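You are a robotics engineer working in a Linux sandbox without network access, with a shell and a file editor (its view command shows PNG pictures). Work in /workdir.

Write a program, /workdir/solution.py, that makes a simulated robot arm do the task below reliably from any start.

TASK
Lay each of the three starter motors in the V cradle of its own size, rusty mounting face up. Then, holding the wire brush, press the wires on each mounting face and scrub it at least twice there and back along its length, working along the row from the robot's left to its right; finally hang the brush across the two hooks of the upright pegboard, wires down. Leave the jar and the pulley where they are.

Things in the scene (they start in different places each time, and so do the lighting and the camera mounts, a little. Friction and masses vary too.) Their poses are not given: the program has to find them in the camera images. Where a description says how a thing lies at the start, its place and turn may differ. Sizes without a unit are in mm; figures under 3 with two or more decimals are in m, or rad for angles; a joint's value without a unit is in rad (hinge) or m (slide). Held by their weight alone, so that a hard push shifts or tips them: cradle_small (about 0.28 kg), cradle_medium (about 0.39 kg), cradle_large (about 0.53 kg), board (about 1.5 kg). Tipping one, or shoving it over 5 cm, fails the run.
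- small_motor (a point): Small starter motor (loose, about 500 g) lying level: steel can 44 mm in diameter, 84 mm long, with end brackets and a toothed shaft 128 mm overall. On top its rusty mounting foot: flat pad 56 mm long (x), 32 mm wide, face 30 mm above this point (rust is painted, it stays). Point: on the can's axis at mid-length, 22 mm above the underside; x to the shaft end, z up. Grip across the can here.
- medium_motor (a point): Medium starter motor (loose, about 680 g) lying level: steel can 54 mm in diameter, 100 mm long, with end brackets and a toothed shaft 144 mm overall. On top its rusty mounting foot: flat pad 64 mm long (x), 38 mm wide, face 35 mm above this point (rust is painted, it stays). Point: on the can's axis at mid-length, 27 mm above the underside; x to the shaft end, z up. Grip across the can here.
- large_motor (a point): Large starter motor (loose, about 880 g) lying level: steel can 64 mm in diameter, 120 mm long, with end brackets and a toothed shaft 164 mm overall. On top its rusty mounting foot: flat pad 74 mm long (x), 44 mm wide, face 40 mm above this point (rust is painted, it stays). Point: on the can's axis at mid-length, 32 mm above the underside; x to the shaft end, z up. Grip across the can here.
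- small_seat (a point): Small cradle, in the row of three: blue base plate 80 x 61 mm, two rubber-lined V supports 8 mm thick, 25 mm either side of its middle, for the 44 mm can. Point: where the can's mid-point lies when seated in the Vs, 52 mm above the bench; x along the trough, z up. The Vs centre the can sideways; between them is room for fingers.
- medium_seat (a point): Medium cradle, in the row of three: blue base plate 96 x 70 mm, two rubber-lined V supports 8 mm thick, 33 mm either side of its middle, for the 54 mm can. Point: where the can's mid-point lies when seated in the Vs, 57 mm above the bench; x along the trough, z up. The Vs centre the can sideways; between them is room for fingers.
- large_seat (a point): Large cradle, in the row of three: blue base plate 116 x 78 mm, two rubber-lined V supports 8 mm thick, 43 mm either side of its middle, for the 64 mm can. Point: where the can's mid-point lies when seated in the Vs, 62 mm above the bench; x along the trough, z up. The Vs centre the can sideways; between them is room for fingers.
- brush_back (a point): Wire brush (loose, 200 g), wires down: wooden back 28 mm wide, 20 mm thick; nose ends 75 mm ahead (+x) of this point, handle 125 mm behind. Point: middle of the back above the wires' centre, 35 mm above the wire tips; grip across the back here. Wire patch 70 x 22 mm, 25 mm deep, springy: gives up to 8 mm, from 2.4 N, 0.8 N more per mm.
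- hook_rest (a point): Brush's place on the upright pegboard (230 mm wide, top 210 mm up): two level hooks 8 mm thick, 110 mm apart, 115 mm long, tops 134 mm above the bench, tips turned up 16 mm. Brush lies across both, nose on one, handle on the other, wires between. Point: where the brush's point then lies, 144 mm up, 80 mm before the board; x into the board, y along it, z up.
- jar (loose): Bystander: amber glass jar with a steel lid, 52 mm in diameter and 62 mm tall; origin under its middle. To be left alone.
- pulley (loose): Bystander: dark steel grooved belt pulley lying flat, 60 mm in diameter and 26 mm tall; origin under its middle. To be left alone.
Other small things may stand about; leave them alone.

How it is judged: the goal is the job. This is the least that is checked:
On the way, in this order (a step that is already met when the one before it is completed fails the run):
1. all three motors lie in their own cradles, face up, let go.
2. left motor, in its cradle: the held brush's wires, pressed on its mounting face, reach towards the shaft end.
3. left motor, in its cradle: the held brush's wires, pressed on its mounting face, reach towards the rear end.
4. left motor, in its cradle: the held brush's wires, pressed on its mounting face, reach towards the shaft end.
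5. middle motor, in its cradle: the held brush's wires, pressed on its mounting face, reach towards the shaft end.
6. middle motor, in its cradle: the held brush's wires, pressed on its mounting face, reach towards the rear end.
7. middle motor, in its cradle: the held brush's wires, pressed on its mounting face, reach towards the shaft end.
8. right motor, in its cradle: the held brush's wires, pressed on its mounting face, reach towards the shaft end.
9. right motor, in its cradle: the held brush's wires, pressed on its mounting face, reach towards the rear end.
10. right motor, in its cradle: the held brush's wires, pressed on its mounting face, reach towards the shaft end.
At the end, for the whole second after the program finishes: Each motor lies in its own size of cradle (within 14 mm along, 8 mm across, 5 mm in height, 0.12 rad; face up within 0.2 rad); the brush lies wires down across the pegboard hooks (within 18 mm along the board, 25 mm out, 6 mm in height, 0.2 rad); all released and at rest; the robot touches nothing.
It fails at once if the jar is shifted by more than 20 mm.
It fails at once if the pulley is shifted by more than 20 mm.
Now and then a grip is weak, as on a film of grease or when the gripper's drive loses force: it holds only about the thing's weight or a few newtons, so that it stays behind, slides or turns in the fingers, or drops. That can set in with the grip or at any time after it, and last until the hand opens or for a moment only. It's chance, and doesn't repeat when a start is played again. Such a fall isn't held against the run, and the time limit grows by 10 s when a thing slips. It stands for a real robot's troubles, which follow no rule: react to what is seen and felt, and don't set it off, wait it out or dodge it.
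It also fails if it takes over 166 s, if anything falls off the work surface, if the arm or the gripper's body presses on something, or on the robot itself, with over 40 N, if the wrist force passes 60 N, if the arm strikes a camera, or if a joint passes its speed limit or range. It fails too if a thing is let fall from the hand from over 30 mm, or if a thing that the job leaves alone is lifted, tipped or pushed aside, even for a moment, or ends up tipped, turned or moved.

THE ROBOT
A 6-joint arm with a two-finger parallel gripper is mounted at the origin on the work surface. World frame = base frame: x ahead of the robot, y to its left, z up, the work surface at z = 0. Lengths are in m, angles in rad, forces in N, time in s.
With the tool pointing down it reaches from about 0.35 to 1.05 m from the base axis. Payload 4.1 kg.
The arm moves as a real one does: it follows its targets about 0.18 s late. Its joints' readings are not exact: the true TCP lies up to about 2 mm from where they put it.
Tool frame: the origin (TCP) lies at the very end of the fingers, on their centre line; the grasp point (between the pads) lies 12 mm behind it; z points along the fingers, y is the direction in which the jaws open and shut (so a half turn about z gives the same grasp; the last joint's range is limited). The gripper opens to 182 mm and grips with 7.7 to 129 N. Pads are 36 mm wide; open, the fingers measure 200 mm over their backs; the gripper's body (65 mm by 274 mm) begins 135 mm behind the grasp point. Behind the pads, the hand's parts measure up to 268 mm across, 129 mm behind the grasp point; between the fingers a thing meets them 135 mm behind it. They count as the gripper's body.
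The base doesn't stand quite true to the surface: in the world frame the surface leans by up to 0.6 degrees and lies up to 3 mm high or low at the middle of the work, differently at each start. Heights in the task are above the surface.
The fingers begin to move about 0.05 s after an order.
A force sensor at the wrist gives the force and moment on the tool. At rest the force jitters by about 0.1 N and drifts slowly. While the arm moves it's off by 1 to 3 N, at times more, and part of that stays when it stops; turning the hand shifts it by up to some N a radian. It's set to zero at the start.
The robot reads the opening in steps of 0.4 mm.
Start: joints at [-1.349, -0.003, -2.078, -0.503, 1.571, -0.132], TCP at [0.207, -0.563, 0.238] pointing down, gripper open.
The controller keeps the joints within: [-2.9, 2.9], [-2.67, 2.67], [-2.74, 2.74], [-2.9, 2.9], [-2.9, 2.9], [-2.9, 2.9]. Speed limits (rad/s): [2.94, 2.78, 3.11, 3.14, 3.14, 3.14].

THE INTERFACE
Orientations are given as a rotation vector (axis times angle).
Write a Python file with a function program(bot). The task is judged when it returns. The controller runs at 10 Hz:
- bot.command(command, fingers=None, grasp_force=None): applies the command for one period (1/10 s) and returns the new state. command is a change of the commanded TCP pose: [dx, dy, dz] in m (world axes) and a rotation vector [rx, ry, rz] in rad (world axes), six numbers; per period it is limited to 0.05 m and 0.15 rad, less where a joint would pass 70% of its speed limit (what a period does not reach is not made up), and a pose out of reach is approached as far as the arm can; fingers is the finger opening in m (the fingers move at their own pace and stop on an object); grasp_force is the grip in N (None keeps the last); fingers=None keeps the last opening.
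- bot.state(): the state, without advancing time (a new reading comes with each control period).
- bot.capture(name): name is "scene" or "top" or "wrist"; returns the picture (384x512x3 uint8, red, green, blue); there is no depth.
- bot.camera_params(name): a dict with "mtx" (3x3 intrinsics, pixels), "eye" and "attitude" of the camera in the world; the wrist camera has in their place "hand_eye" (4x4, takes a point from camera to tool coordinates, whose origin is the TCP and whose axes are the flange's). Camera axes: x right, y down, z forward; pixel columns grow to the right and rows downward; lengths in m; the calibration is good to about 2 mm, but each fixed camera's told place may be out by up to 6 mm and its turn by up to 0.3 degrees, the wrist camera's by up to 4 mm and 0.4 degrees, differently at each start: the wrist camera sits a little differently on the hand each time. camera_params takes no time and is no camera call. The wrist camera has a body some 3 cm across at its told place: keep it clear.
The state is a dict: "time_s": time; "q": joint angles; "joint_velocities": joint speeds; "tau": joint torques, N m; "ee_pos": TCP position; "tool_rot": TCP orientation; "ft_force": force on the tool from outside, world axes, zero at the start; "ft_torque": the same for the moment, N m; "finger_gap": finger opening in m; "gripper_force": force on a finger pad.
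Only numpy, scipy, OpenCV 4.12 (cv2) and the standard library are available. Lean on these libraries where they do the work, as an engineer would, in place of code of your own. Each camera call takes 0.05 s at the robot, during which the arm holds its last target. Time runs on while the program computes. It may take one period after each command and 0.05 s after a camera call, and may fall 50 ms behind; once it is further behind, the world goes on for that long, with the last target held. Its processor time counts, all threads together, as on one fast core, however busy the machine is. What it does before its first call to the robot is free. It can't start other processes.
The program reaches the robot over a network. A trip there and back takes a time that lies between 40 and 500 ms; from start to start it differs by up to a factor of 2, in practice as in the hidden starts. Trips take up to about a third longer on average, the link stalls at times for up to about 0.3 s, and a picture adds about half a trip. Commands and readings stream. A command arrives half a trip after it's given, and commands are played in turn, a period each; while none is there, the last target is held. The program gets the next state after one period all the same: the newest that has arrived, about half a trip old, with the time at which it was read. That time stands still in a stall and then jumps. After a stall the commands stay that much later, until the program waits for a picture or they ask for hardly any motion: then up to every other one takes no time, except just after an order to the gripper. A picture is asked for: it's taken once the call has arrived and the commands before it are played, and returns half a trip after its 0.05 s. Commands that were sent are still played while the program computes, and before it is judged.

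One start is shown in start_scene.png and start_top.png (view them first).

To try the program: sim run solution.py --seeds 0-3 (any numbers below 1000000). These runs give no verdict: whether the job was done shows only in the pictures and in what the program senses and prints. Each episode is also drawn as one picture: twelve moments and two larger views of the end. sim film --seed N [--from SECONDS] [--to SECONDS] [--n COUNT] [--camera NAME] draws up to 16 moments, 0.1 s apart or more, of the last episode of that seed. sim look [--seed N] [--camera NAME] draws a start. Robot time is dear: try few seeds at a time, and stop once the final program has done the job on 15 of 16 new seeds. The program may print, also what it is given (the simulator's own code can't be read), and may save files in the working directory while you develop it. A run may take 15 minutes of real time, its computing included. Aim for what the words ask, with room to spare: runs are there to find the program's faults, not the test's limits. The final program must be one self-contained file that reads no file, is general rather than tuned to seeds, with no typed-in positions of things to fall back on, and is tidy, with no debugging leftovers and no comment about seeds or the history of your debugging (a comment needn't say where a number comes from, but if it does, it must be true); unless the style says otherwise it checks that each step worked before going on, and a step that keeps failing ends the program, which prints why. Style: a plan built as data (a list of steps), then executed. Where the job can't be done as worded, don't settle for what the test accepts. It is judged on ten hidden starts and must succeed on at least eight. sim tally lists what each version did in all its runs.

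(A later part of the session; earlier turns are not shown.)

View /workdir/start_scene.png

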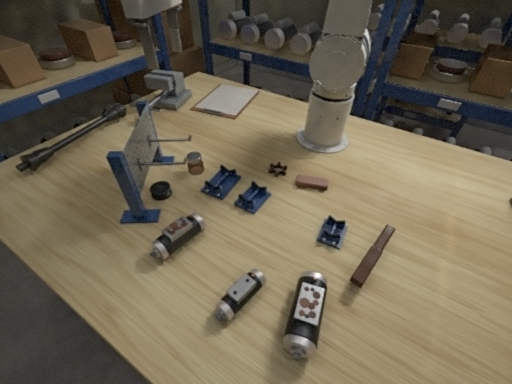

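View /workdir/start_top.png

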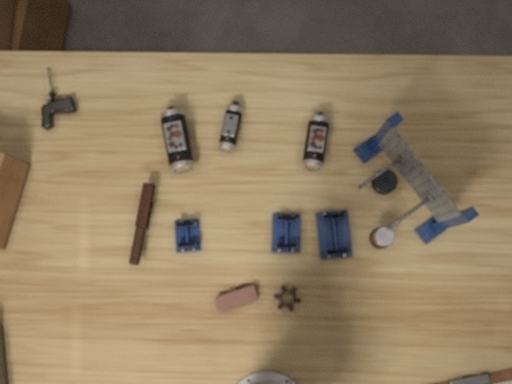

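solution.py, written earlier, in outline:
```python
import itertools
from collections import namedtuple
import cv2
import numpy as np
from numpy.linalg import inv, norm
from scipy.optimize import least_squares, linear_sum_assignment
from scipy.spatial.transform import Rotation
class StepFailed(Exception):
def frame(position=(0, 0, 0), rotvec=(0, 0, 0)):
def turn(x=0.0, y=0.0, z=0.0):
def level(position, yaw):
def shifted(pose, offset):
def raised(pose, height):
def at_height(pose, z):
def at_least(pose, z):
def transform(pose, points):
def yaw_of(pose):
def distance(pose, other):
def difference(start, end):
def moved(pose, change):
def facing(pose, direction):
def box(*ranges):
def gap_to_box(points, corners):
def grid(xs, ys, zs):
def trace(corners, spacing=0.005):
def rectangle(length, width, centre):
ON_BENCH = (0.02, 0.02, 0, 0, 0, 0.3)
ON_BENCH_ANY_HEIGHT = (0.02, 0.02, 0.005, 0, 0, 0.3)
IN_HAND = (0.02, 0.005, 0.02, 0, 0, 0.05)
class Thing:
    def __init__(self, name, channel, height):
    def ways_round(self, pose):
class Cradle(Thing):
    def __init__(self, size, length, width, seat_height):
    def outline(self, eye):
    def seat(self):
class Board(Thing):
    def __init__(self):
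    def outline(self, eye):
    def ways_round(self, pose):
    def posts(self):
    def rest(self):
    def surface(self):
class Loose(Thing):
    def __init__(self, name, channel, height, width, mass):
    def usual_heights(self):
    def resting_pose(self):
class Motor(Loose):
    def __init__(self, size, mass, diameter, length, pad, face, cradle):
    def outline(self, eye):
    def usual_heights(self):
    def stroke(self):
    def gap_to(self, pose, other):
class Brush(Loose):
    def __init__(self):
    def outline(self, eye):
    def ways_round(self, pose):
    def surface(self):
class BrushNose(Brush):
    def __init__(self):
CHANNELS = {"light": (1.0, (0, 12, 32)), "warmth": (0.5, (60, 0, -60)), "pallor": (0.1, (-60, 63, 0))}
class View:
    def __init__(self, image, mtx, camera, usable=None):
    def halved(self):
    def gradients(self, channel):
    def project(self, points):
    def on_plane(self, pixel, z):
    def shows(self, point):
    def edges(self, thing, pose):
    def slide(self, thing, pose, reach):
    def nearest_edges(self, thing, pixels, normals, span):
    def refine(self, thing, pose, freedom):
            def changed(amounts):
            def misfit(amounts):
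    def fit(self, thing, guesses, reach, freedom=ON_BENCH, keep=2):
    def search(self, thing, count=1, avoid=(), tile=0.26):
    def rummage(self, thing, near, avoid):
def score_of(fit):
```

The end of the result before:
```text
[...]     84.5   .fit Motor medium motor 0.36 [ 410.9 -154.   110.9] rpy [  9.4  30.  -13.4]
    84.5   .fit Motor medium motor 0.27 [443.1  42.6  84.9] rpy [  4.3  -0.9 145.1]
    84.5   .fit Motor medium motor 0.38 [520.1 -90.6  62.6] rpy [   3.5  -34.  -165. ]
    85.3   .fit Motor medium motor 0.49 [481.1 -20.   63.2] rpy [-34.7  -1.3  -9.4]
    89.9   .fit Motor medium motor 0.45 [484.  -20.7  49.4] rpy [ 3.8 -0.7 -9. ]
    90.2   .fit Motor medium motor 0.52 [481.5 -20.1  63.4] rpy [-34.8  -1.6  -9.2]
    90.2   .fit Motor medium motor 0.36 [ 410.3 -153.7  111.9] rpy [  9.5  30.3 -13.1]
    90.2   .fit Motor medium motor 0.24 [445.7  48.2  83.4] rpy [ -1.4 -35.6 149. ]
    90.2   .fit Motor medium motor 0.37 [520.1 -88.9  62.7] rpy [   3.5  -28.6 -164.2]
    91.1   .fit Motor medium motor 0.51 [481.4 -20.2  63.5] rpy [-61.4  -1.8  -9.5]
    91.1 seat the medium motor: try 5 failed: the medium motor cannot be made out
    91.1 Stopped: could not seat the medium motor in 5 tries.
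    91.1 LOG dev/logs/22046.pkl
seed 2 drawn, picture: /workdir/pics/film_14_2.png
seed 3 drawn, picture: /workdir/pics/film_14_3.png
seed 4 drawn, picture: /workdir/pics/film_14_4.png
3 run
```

```bash
cd /workdir; python3 - <<'E'
import pickle,cv2,numpy as np
ims=[]
for n,ts in (('29650',(21.8,23.5,24.9)),('57279',(24.1,25.9,28.9)),('22046',(51,52.8,65.5,75.4,81.3,89.9))):
    L=pickle.load(open(f'dev/logs/{n}.pkl','rb'))
    for t in ts:
        v=min(L['views'],key=lambda v:abs(v[0]-t));ims.append(cv2.resize(v[1][:270,56:456,::-1],None,fx=1.65,fy=1.65,interpolation=cv2.INTER_CUBIC))
cv2.imwrite('dev/m.png',np.vstack([np.hstack(ims[i:i+3]) for i in range(0,12,3)]))
E
```

View /workdir/dev/m.png

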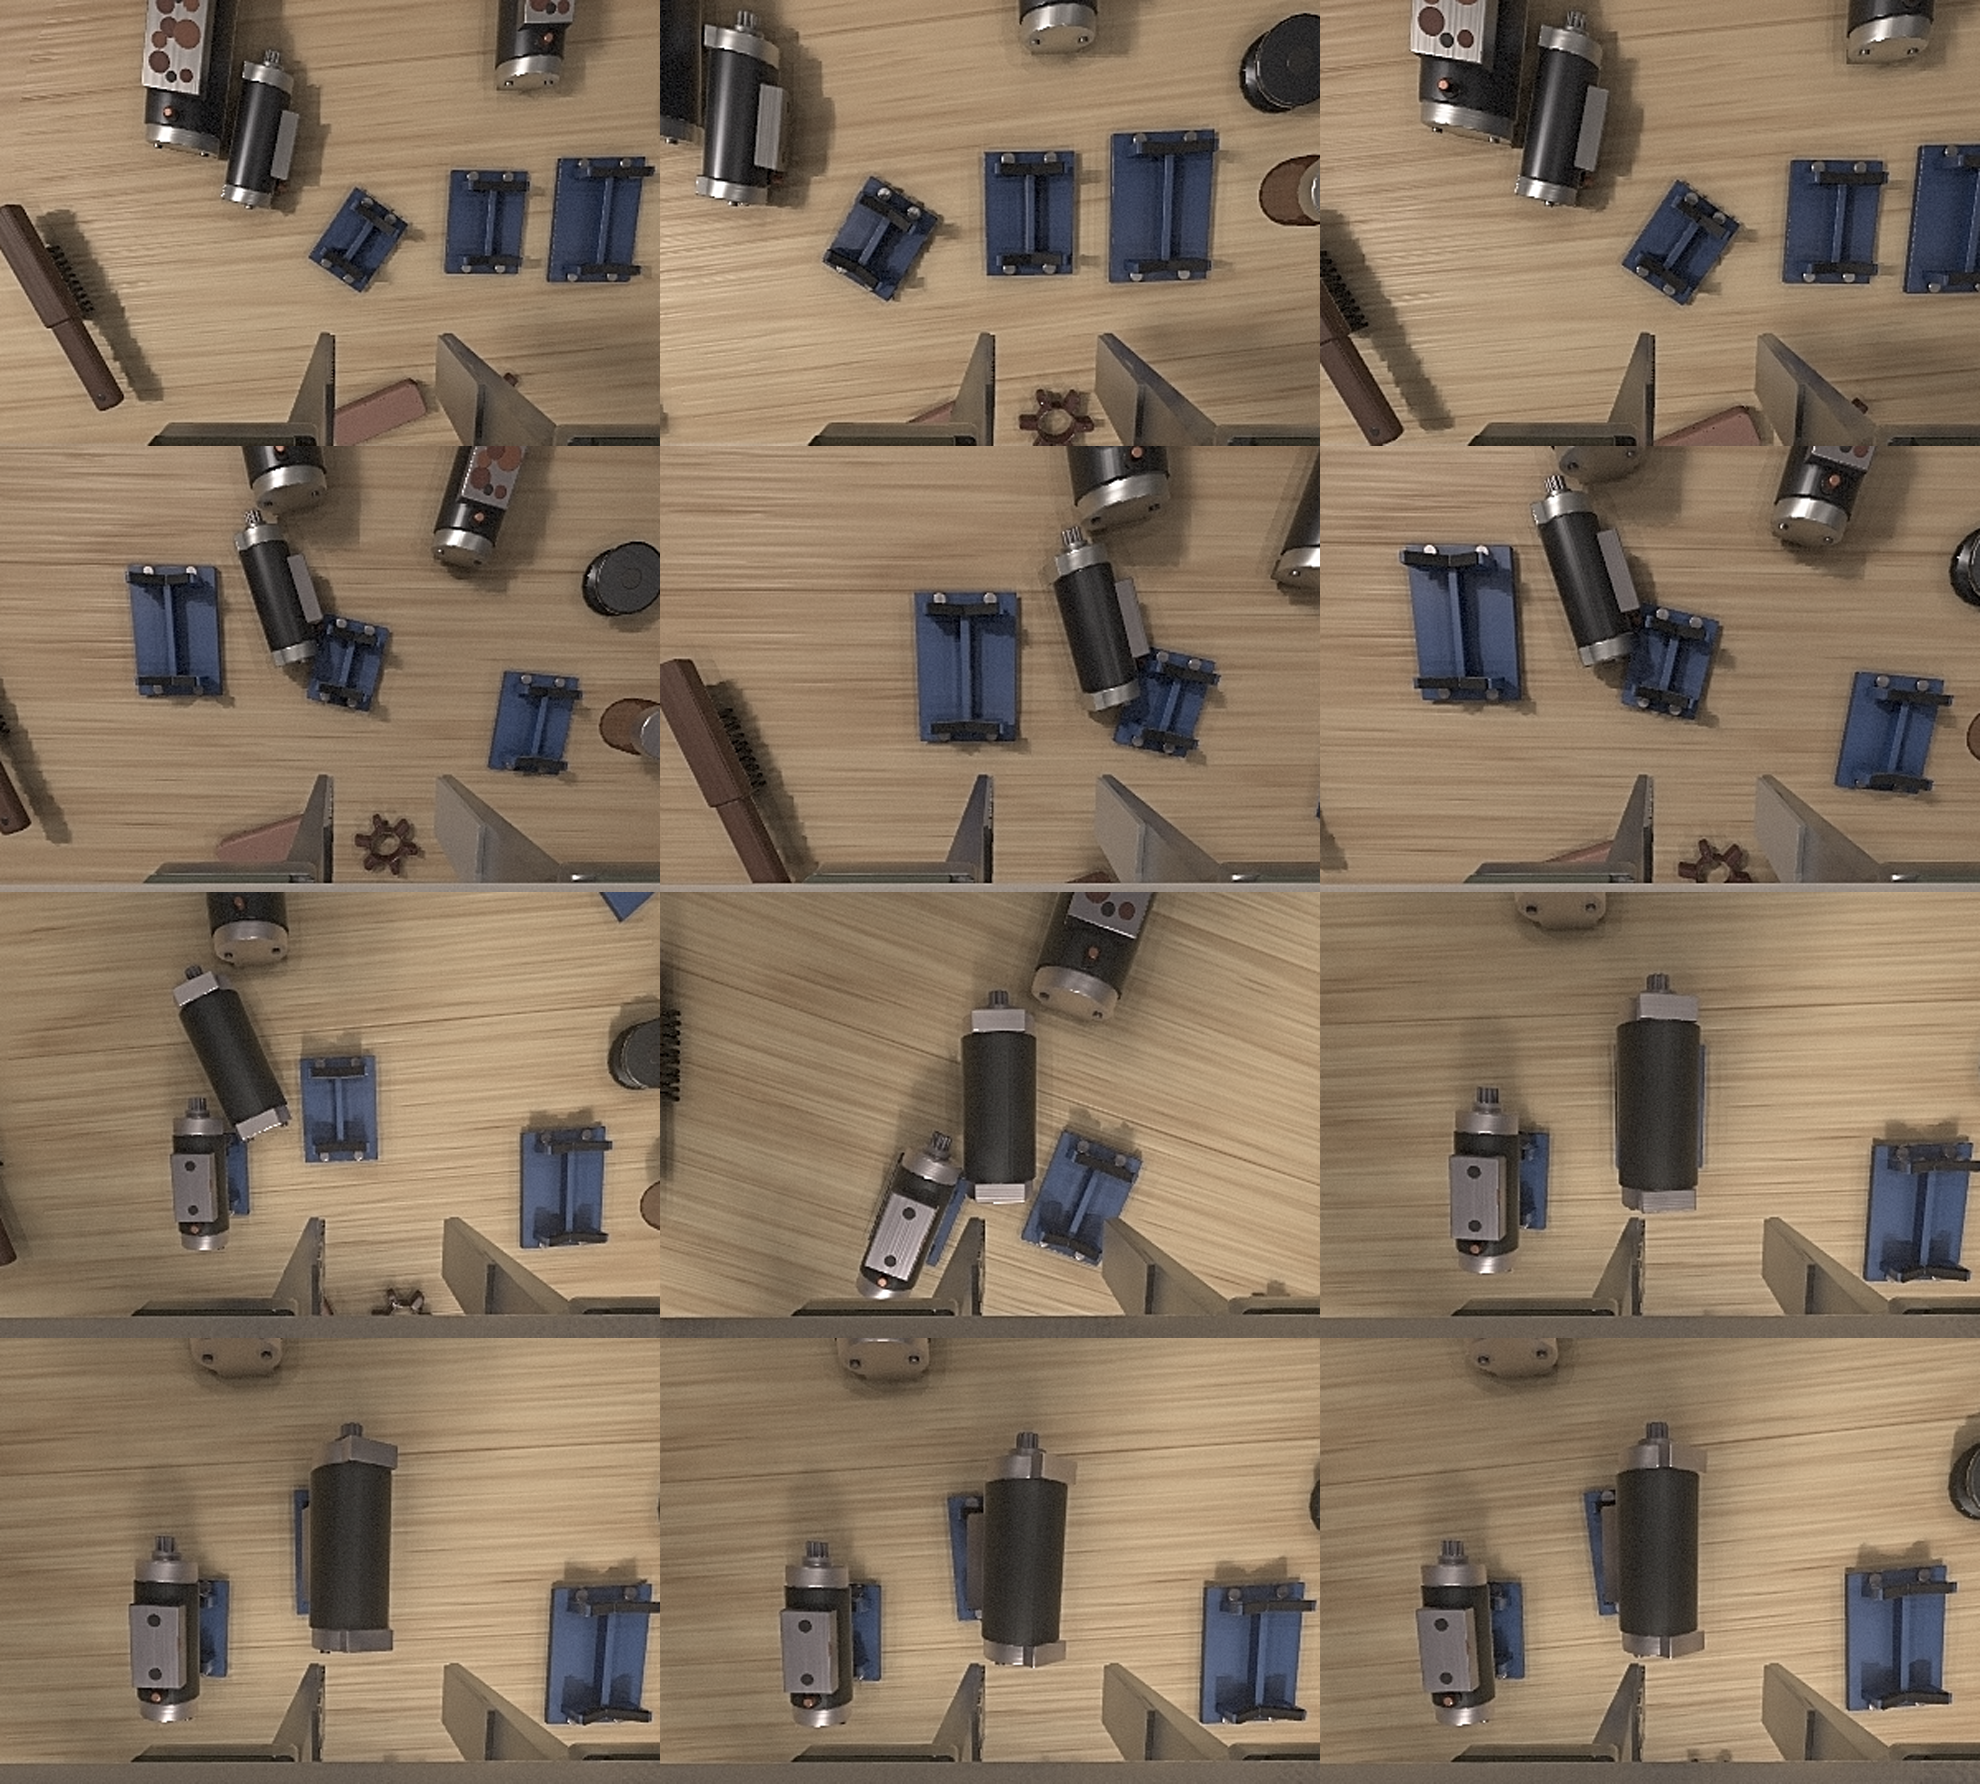

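```bash
cd /workdir; cat > dev/t5.py <<'E'
import sys,pickle,glob;sys.path.insert(0,'.')
from solution import *
M={m.name:m for m in [Motor("small", 0.50, 0.044, 0.084, (0.056, 0.032), 0.030, (0.080, 0.061, 0.052)),Motor("medium", 0.68, 0.054, 0.100, (0.064, 0.038), 0.035, (0.096, 0.070, 0.057)),Motor("large", 0.88, 0.064, 0.120, (0.074, 0.044), 0.040, (0.116, 0.078, 0.062))]}
def col(v,p,pts): return np.median(cv2.remap(v.colours,np.float32(v.project(transform(p,pts)))[None],None,1)[0],0)
for f in glob.glob('dev/logs/*.pkl'):
    L=pickle.load(open(f,'rb'));o=[]
    for i,n,(sc,p),_ in L['fits']:
        if n in M and sc>.5:
            v=View(*L['views'][i][1:]);m=M[n];u=np.linspace(-.4,.4,7)
            a=col(v,p,grid(u*m.pad[0],u*m.pad[1],[m.face]));an=np.linspace(-1,1,8);b=col(v,p,np.array([(x*(m.length/2-.005),m.radius*np.sin(t),m.radius*np.cos(t)) for x in (-1,1) for t in an]))
            o.append(f'{sc:.2f}:{a[0]/b[0]:.1f}/{a[2]/a[0]:.1f}/{b[0]:.2f}')
    print(f,*o)
E
python3 dev/t5.py; sed -n '/^class Job/,$p' solution.py
```

```text
dev/logs/41379.pkl 0.87:1.7/1.3/0.46 0.71:1.9/1.3/0.52 0.83:1.7/1.2/0.43 0.72:1.7/1.1/0.51 0.82:1.8/1.2/0.48 0.81:1.7/1.2/0.40 0.71:1.7/1.1/0.51 0.73:1.9/1.3/0.53 0.76:1.7/1.3/0.41
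dev/logs/29425.pkl 0.86:2.6/1.3/0.37 0.75:2.8/1.3/0.34 0.90:2.3/1.1/0.32 0.75:2.3/1.1/0.34 0.80:2.3/1.3/0.34 0.82:2.2/1.3/0.35 0.75:2.9/1.3/0.36 0.78:2.2/1.1/0.34 0.85:2.2/1.3/0.34
dev/logs/14684.pkl 0.83:2.1/1.4/0.36 0.76:2.3/1.3/0.40 0.81:2.2/1.1/0.33 0.68:2.2/1.1/0.35 0.80:2.2/1.3/0.34 0.82:2.2/1.3/0.32 0.78:2.4/1.3/0.39 0.73:2.1/1.1/0.35 0.81:2.1/1.3/0.34
dev/logs/22046.pkl 0.89:2.1/1.4/0.36 0.79:2.3/1.4/0.29 0.87:2.4/1.4/0.28 0.51:1.1/1.8/0.49 0.54:0.9/1.8/0.55 0.87:2.2/1.3/0.36 0.72:1.9/1.3/0.38 0.92:1.9/1.2/0.43 0.60:1.1/1.3/0.32 0.53:1.1/1.3/0.34 0.60:1.0/1.3/0.42 0.53:1.0/1.3/0.38 0.52:1.0/1.3/0.39 0.58:1.0/1.1/0.40 0.51:0.9/1.3/0.41 0.62:1.0/1.3/0.41 0.51:0.9/1.2/0.40 0.51:1.0/1.2/0.39 0.52:1.0/1.2/0.39 0.51:0.9/1.3/0.41
dev/logs/57279.pkl 0.78:2.7/1.3/0.32 0.62:1.3/2.1/0.35 0.51:0.7/2.2/0.62 0.64:1.7/2.2/0.25 0.62:1.4/1.4/0.28 0.60:1.4/2.3/0.30 0.63:1.6/2.2/0.27 0.64:1.5/2.2/0.28 0.66:1.7/2.2/0.26 0.66:2.1/2.2/0.20
dev/logs/29650.pkl 0.80:2.4/1.4/0.29 0.67:1.0/2.2/0.33 0.55:0.5/2.2/0.61 0.60:1.1/2.2/0.32 0.60:1.0/2.2/0.35 0.59:1.0/2.2/0.33 0.58:0.9/2.2/0.37
dev/logs/39595.pkl 0.91:1.7/1.3/0.44 0.74:1.6/1.3/0.43 0.91:1.6/1.1/0.44 0.80:1.6/1.0/0.42 0.88:1.7/1.3/0.44 0.82:1.7/1.2/0.45 0.84:1.7/1.1/0.52 0.75:1.5/1.1/0.41 0.72:1.6/1.3/0.43
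dev/logs/20510.pkl 0.86:3.0/1.4/0.31 0.72:2.9/1.4/0.29 0.85:2.5/1.2/0.28 0.86:2.5/1.2/0.29 0.82:2.4/1.2/0.30 0.80:2.4/1.1/0.29 0.78:2.6/1.4/0.31 0.80:2.6/1.3/0.31 0.79:2.6/1.3/0.35 0.79:2.5/1.2/0.28 0.74:2.8/1.4/0.29
dev/logs/42244.pkl 0.88:2.8/1.2/0.44 0.75:2.9/1.3/0.38 0.85:2.1/1.1/0.34 0.77:2.1/1.0/0.36 0.79:2.3/1.2/0.34 0.82:2.6/1.2/0.35 0.77:3.0/1.3/0.41 0.82:2.7/1.2/0.35 0.76:2.1/1.1/0.35
class Job:
    """What is known about the scene, and the actions the plan is made of."""

    def __init__(self, bot):
        self.arm = Arm(bot)
        self.motors = [
            Motor("small", 0.50, 0.044, 0.084, (0.056, 0.032), 0.030, (0.080, 0.061, 0.052)),
            Motor("medium", 0.68, 0.054, 0.100, (0.064, 0.038), 0.035, (0.096, 0.070, 0.057)),
            Motor("large", 0.88, 0.064, 0.120, (0.074, 0.044), 0.040, (0.116, 0.078, 0.062))]
        self.cradles = [motor.cradle for motor in self.motors]
        self.brush, self.nose, self.board = Brush(), BrushNose(), Board()
        self.planner = None
        self.load = None            # (thing, its pose in the tool frame) while one is held
        self.held_gap = None        # the opening when it was gripped
        self.empty_force = None     # the upward force just before that
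        self.brush_home = None      # where the brush lay: a free place to put it down
        self.nose_in_hand = None    # the brush as the wrist camera first saw it in the hand

    # ---- looking

    def survey(self):
        """Find everything roughly, from above."""
        view = self.arm.top_view()
        accept(self.board, view.search(self.board)[0], 0.15)
        accept(self.brush, view.search(self.brush)[0], 0.35)
        avoid = self.board.posts()
        for cradle, fit in zip(self.cradles, find_cradles(view, self.cradles, avoid)):
            accept(cradle, fit, 0.2)
        fits = find_motors(view, self.motors, avoid + [cradle.pose for cradle in self.cradles])
        if len(fits) < len(self.motors):
            raise StepFailed("fewer than three motors are to be seen")
        for motor, fit in zip(self.motors, fits):
            accept(motor, fit, 0.35)
        self.planner = Planner(self.board.surface())
        self.brush_home = self.brush.pose

    def travel(self, goal, watch=None):
        path = self.planner.route(self.arm.target, goal, self.arm.opening, self.load)
        self.arm.follow(path, watch=watch)

    def view_of(self, pose, height=CRUISE, twist=0.0):
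        """A picture taken with the wrist camera straight above the pose."""
        spot = facing(level(pose[:3, 3], yaw_of(pose)), AHEAD) @ turn(z=twist)
        tool = at_height(spot @ DOWN @ frame(-self.arm.hand_eye[:3, 3]),
                         max(height, pose[2, 3] + 0.065))
        options = (raised(tool, rise) for rise in (0, 0.025, 0.055, 0.11))
        self.travel(first_clear(((self.planner.clearance([option], self.arm.opening, None), option)
                                 for option in options), 0.025)[1])
        return self.arm.wrist_view()

    def calibrate(self):
        """Correct the wrist camera's place: a cradle must not seem to move as the hand turns."""
        self.arm.open(LOOKING_OPENING)
        self.arm.move(at_least(self.arm.target, 0.27))
        cradle = max(self.cradles, key=lambda cradle: cradle.pose[1, 3])
        seen, axes = [], []
        for twist in (-0.75, 0.75):
            view = self.view_of(cradle.pose, twist=twist)
            accept(cradle, view.fit(cradle, nearby(cradle.pose), 0.03), 0.35)
            seen.append(cradle.pose[:2, 3])
            axes.append(self.arm.pose()[:2, :2])
        offset = np.linalg.solve(axes[0] - axes[1], seen[1] - seen[0])
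        if norm(offset) > 0.012:
            raise StepFailed("the two views of the cradle disagree")
        self.arm.hand_eye[:2, 3] += offset
        cradle.pose, cradle.measured = shifted(cradle.pose, (*axes[1] @ offset, 0)), True

    def measure_board(self):
        view = self.view_of(self.board.pose @ frame((-0.03, 0, 0)), height=0.25)
        accept(self.board, view.fit(self.board, nearby(self.board.pose), 0.03, ON_BENCH_ANY_HEIGHT),
               0.2)
        self.planner = Planner(self.board.surface())

    def measure_cradle(self, cradle):
        if not cradle.measured:
            view = self.view_of(cradle.pose)
            accept(cradle, view.fit(cradle, nearby(cradle.pose, 0.4), 0.05), 0.3)
            cradle.measured = True

    def measure(self, thing):
        """Look closely at a motor or the brush; search for it if it is not as last known."""
        for guess in self.whereabouts(thing):
            view = self.view_of(guess @ frame(thing.middle))
            guesses = [pose for way in thing.ways_round(guess) for pose in nearby(way)]
            score, pose = view.fit(thing, guesses, 0.03, thing.freedom)
            if score > GOOD_FIT:
                thing.pose, thing.fallen = pose, False
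                return view
        raise StepFailed(f"the {thing.name} cannot be made out")

    def whereabouts(self, thing):
        """Poses that the thing may have, from ever wider searches."""
        others = [motor.pose for motor in self.motors if thing not in (motor, self.brush)]
        if not thing.fallen:
            yield thing.pose
        score, pose = self.view_of(thing.pose, height=0.2).rummage(thing, thing.pose, others)
        if score > 0.4:
            yield pose
            yield self.arm.wrist_view().rummage(thing, pose, others)[1]
        self.travel(at_height(self.board.pose @ DOWN, 0.28))    # out of the top camera's way
        self.arm.settle()
        pose = self.arm.top_view().search(thing, avoid=others)[0][1]
        yield pose
        yield self.arm.wrist_view().rummage(thing, pose, others)[1]

    # ---- picking up and putting down

    def carry_height(self, thing, hold):
        """The tool height at which the held thing passes over the motors."""
        top = max(motor.pose[2, 3] + motor.face for motor in self.motors if motor is not thing)
        return max(top, 0.07) + 0.02 + thing.height + inv(hold)[2, 3]

    def way_out(self, pose, load):
        height = self.carry_height(*load) if load else CRUISE
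        return self.planner.way_out(pose, max(height, pose[2, 3] + 0.07), self.arm.opening, load)

    def choose_grip(self, thing, room_for_work):
        """The most upright tool pose on the thing that has room there, and where it is taken."""
        def options():
            for lean, (shift, tilt) in itertools.product(LEANS, thing.grips):
                dip = 0.018 * abs(np.sin(lean)) + thing.width / 2 * abs(np.sin(tilt))
                depth = np.clip((thing.height - 0.010 - dip) / np.cos(lean), 0.005, 0.013)
                tool = (facing(thing.pose, AHEAD) @ frame((shift, 0, 0), (tilt, 0, 0))
                        @ turn(y=lean) @ DOWN @ frame((0, 0, depth)))
                load = thing, inv(tool) @ thing.pose
                yield min(self.way_out(tool, load)[0], room_for_work(load)), tool

        clearance, tool = first_clear(options(), ROOM)
        if clearance < 0.002:
            raise StepFailed(f"there is no room to handle the {thing.name}")
        return tool

    def grip(self, thing, tool):
        """Close the fingers on the thing, with the tool at the given pose."""
        arm = self.arm
        path = self.way_out(tool, None)[1][::-1]
        self.travel(path[0])
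        self.empty_force = arm.resting_force()

        def unobstructed():
            if arm.upward_force() > self.empty_force + 10:
                arm.step(raised(arm.pose(), 0.005))
                arm.move(at_least(arm.target, path[0][2, 3]))
                raise StepFailed(f"the fingers met something on the way to the {thing.name}")

        arm.follow(path, 0.18, unobstructed)
        arm.settle()
        firm = arm.close(FIRM_GRIP)
        if not firm or abs(arm.gap() - thing.width) > 0.004:
            gap = arm.gap()
            self.let_go()
            raise StepFailed(f"no firm grip on the {thing.name} (opening {gap * 1000:.0f} mm)")
        hold = inv(arm.pose()) @ thing.pose
        hold[1, 3] = 0      # the jaws centre it
        self.load, self.held_gap = (thing, hold), arm.gap()

    def lift(self):
        """Raise the load, after weighing it just off its support."""
        arm, (thing, _) = self.arm, self.load
        path = self.way_out(arm.target, self.load)[1]
        arm.move(raised(path[0], 0.010), 0.05)
        weight = self.empty_force - arm.resting_force()
        too_light = thing is not self.brush and weight < 0.6 * thing.weight    # the brush's is noise
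        if too_light or self.grip_changed():
            self.touch_down(path[0])
            raise StepFailed(f"the {thing.name} did not come up with the hand")
        arm.follow([at_least(pose, arm.target[2, 3]) for pose in path[1:]], 0.2, self.still_held)

    def grip_changed(self):
        return (abs(self.arm.gap() - self.held_gap) > 0.0015
                or self.arm.state["gripper_force"] < 0.6 * FIRM_GRIP)

    def still_held(self):
        """Watch over a move: if the load is gone, note where it fell and give up the step."""
        if self.arm.gap() < 0.008:
            (thing, hold), self.load = self.load, None
            thing.pose, thing.fallen = self.arm.pose() @ hold, True
            for cradle in self.cradles:
                cradle.measured &= distance(cradle.pose, thing.pose) > 0.25
            self.arm.move(at_least(self.arm.target, CRUISE))
            self.arm.open(self.arm.opening)
            raise StepFailed(f"the {thing.name} slipped out of the hand")

    def put_down(self, place, slipped=False):
        """Carry the load to the place, set it down by feel and let go."""
        arm, (thing, hold) = self.arm, self.load
        tool = tool_for(place, hold)
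        path = self.way_out(tool, self.load)[1][::-1]
        self.travel(path[0], self.still_held)
        arm.settle()
        if distance(path[0], tool) > 0.001:
            hover = 0.012       # in from the side, under a hook
        else:
            hover = 0.045 if slipped or self.grip_changed() else 0.016
        arm.follow([at_least(pose, tool[2, 3] + hover) for pose in path], 0.15, self.still_held)
        thing.pose = tool @ hold
        self.touch_down(tool)

    def touch_down(self, tool):
        """Lower the load until it is borne, in a grip soft enough to yield, and let go."""
        arm, (thing, _) = self.arm, self.load
        arm.step(grasp_force=6 + thing.weight)
        hanging = min(arm.resting_force(), self.empty_force + 1.0)
        borne = arm.lower(tool, hanging + max(3.0, 0.8 * thing.weight), self.still_held)
        arm.step(raised(arm.target, 0.001))
        self.let_go()
        if not borne:
            raise StepFailed(f"nothing was felt under the {thing.name}")

    def let_go(self):
        self.load = None
        self.arm.open(self.arm.opening, wait=True)
        self.arm.follow(self.way_out(self.arm.target, None)[1], 0.2)

    # ---- the motors

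    def seating_order(self):
        """The motors in an order in which none is laid against one that is still waiting."""
        def room(order):
            return min([0.015] + [first.gap_to(first.cradle.seat(), later)
                                  for first, later in itertools.combinations(order, 2)])

        return max(itertools.permutations(self.motors), key=room)

    def is_seated(self, motor):
        """Look at the motor and tell whether it lies well in its cradle."""
        view = self.measure(motor)
        cradle = motor.cradle
        if distance(motor.pose, cradle.pose) > 0.05:
            return False
        if not is_near(motor.pose, cradle.seat(), SEATED):
            score, pose = view.fit(cradle, nearby(cradle.pose, 0.2), 0.02)
            cradle.pose = pose if score > 0.35 else cradle.pose
        return is_near(motor.pose, cradle.seat(), SEATED)

    def seat(self, motor):
        """Lay the motor in its cradle, unless it is seen to lie there already."""
        cradle = motor.cradle
        if not self.load:
            if not motor.fallen and distance(motor.pose, cradle.pose) > 0.05:
                self.measure_cradle(cradle)
            if self.is_seated(motor):
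                return
            if distance(motor.pose, cradle.pose) > 0.05:
                self.measure_cradle(cradle)
            self.arm.open(motor.width + FINGER_ROOM)
            motor.pose = motor.resting_pose()
            self.grip(motor, self.choose_grip(
                motor, lambda load: self.way_out(tool_for(cradle.seat(), load[1]), load)[0]))
            self.lift()
        cradle.measured = False
        self.put_down(cradle.seat())
        if not self.is_seated(motor):
            raise StepFailed(f"the {motor.name} does not lie true in its cradle")

    # ---- the brush

    def see_nose(self, guess):
        """Score and tool-frame pose of the held brush, from the part that the camera sees."""
        view, tool = self.arm.wrist_view(), self.arm.pose()
        score, pose = view.fit(self.nose, [tool @ guess], 0.01, IN_HAND)
        return score, inv(tool) @ pose

    def check_brush(self):
        """If the brush has moved in the fingers, put it back on the bench for a new grip."""
        first_look = self.nose_in_hand is None
        expected = self.load[1] if first_look else self.nose_in_hand
        score, pose = self.see_nose(expected)
        self.still_held()
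        along, _, up = np.abs(transform(inv(expected) @ pose, (0.06, 0, 0)) - (0.06, 0, 0))
        if self.grip_changed() or score < 0.4 or along > 0.005 or up > (0.011 if first_look else 0.007):
            self.put_down(self.brush_home, slipped=True)
            raise StepFailed("the brush moved in the fingers")
        if first_look:
            self.nose_in_hand = pose

    def take_brush(self):
        """Pick up the brush, unless it is in the hand already."""
        if self.load:
            return
        brush = self.brush
        self.arm.open(LOOKING_OPENING)
        self.measure(brush)
        self.arm.open(brush.width + FINGER_ROOM + 0.005)
        brush.pose = brush.resting_pose()
        self.grip(brush, self.choose_grip(
            brush, lambda load: min(self.scrub_pose(motor, load)[0] for motor in self.motors)))
        self.nose_in_hand = None
        self.lift()
        self.check_brush()

    def scrub_pose(self, motor, load):
        """Clearance and tool pose at mid-stroke; the brush goes askew if a hook is in its way."""
        face = raised(at_height(motor.pose, motor.cradle.seat_height), motor.face)
        stroke = motor.stroke()

        def options():
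            for skew in (0, 0.15, 0.3, 0.6, 0.9, 1.2):
                for aside in (0, motor.pad[1] / 2 - 0.012):
                    position = face[:3, 3] + (0, aside, self.brush.height)
                    tool = tool_for(level(position, yaw_of(face) + skew), load[1])
                    sweep = [shifted(tool, stroke), shifted(tool, -stroke), raised(tool, 0.04)]
                    yield self.planner.clearance(sweep, self.brush.width, load), tool

        return first_clear(options(), ROOM)

    def scrub(self, motor):
        """Press the wires on the motor's face and stroke it from end to end."""
        arm = self.arm
        self.take_brush()
        tool = self.scrub_pose(motor, self.load)[1]
        above = at_least(raised(tool, 0.02), self.carry_height(*self.load))
        arm.move(at_least(arm.target, above[2, 3]), watch=self.still_held)
        self.travel(above, self.still_held)
        arm.move(raised(tool, 0.014), 0.1, self.still_held)
        free = arm.resting_force()
        touched = arm.lower(tool, free + 3.0, self.still_held)
        ends = self.rub(tool, motor.stroke(), free) if touched else 0
        arm.move(at_height(arm.target, above[2, 3]), 0.1, self.still_held)
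        self.check_brush()
        if ends < 5:
            raise StepFailed(f"the wires did not stay pressed on the {motor.name}")

    def rub(self, tool, stroke, free):
        """Stroke to and fro; return how many ends were reached in turn with the wires pressed.

        Joint friction makes the tool ride low one way and high the other, so each
        direction has its own height, corrected by the measured one.
        """
        arm = self.arm
        wanted = arm.state["ee_pos"][2] - PRESS
        heights = {1: wanted + 0.0013, -1: wanted - 0.0005}
        turns = [0, *[1, -1] * 3, 0]
        shares = np.concatenate([
            start + (end - start) * (1 - np.cos(np.linspace(0, np.pi, 4 + 4 * abs(end - start))[1:])) / 2
            for start, end in zip(turns, turns[1:])])
        ends, run, last_end, along = 0, 0, 0, 0.0
        for share, advance in zip(shares, np.diff(shares, prepend=0)):
            arm.step(at_height(shifted(tool, share * stroke), heights[np.sign(advance)]))
            self.still_held()
            if self.grip_changed():
                break
            position = arm.state["ee_pos"]
            before, along = along, (position - tool[:3, 3]) @ stroke / (stroke @ stroke)
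            if abs(along - before) > 0.05:
                heights[np.sign(along - before)] += 0.07 * (wanted - position[2])
            if arm.upward_force() - free < 2.0:
                run, last_end = 0, 0
            elif abs(along) > 0.75 and np.sign(along) != last_end:
                run, last_end = run + 1, np.sign(along)
            ends = max(ends, run)
        return ends

    def hang_brush(self):
        """Lay the brush across the hooks and look at how it lies."""
        self.take_brush()
        rest = self.board.rest()
        self.put_down(rest)
        self.measure(self.brush)
        if not is_near(self.brush.pose, rest, HUNG):
            raise StepFailed("the brush does not lie true on the hooks")
        self.planner = Planner(np.r_[self.board.surface(), self.brush.surface()])

    def withdraw(self):
        self.travel(at_least(self.arm.target, 0.25))
        self.arm.settle()


# Allowed error along, across, in height (as far as a picture tells it), and about those axes.
SEATED = (0.008, 0.004, 0.015, 0.12, 0.15, 0.06)
HUNG = (0.010, 0.015, 0.020, 0.15, 0.15, 0.10)


def tool_for(place, hold):
    """The tool pose, facing ahead, that puts the held thing at the place, either way round."""
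    return facing(place, AHEAD * hold[0, 0]) @ inv(hold)


def is_near(pose, goal, tolerances):
    error = difference(np.eye(4), inv(goal) @ facing(pose, goal[:2, 0]))
    return np.all(np.abs(error) < tolerances)


def nearby(pose, spread=0.1):
    """The pose, and the same turned a little either way."""
    return [moved(pose, np.array([0, 0, 0, 0, 0, yaw]))
            for yaw in np.arange(-spread, spread + 0.01, 0.05)]


def accept(thing, fit, least_score):
    if score_of(fit) < least_score:
        raise StepFailed(f"the {thing.name} cannot be made out")
    thing.pose = fit[1]


# ---------------------------------------------------------------- the plan

TRIES = 5
Step = namedtuple("Step", "name action args", defaults=[()])


def make_plan(job):
    """The whole job as a list of steps, for the scene that the survey found."""
    row = sorted(job.motors, key=lambda motor: -motor.cradle.pose[1, 3])
    return [
        Step("calibrate the wrist camera", job.calibrate),
        Step("measure the pegboard", job.measure_board),
        *[Step(f"seat the {motor.name}", job.seat, (motor,)) for motor in job.seating_order()],
        Step("take the brush", job.take_brush),
        *[Step(f"scrub the {motor.name}", job.scrub, (motor,)) for motor in row],
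        Step("hang up the brush", job.hang_brush),
        *[Step(f"check the {motor.name}", job.seat, (motor,)) for motor in row[::-1]],
        Step("withdraw", job.withdraw),
    ]


def execute(plan):
    """Run the steps in turn, retrying those that fail; False if one keeps failing."""
    for step in plan:
        for attempt in range(1, TRIES + 1):
            try:
                step.action(*step.args)
            except StepFailed as reason:
                print(f"{step.name}: try {attempt} failed: {reason}")
            else:
                print(f"{step.name}: done")
                break
        else:
            print(f"Stopped: could not {step.name} in {TRIES} tries.")
            return False
    return True


def program(bot):
    job = Job(bot)
    if execute([Step("survey the bench", job.survey)]) and execute(make_plan(job)):
        print("The job is done.")
```

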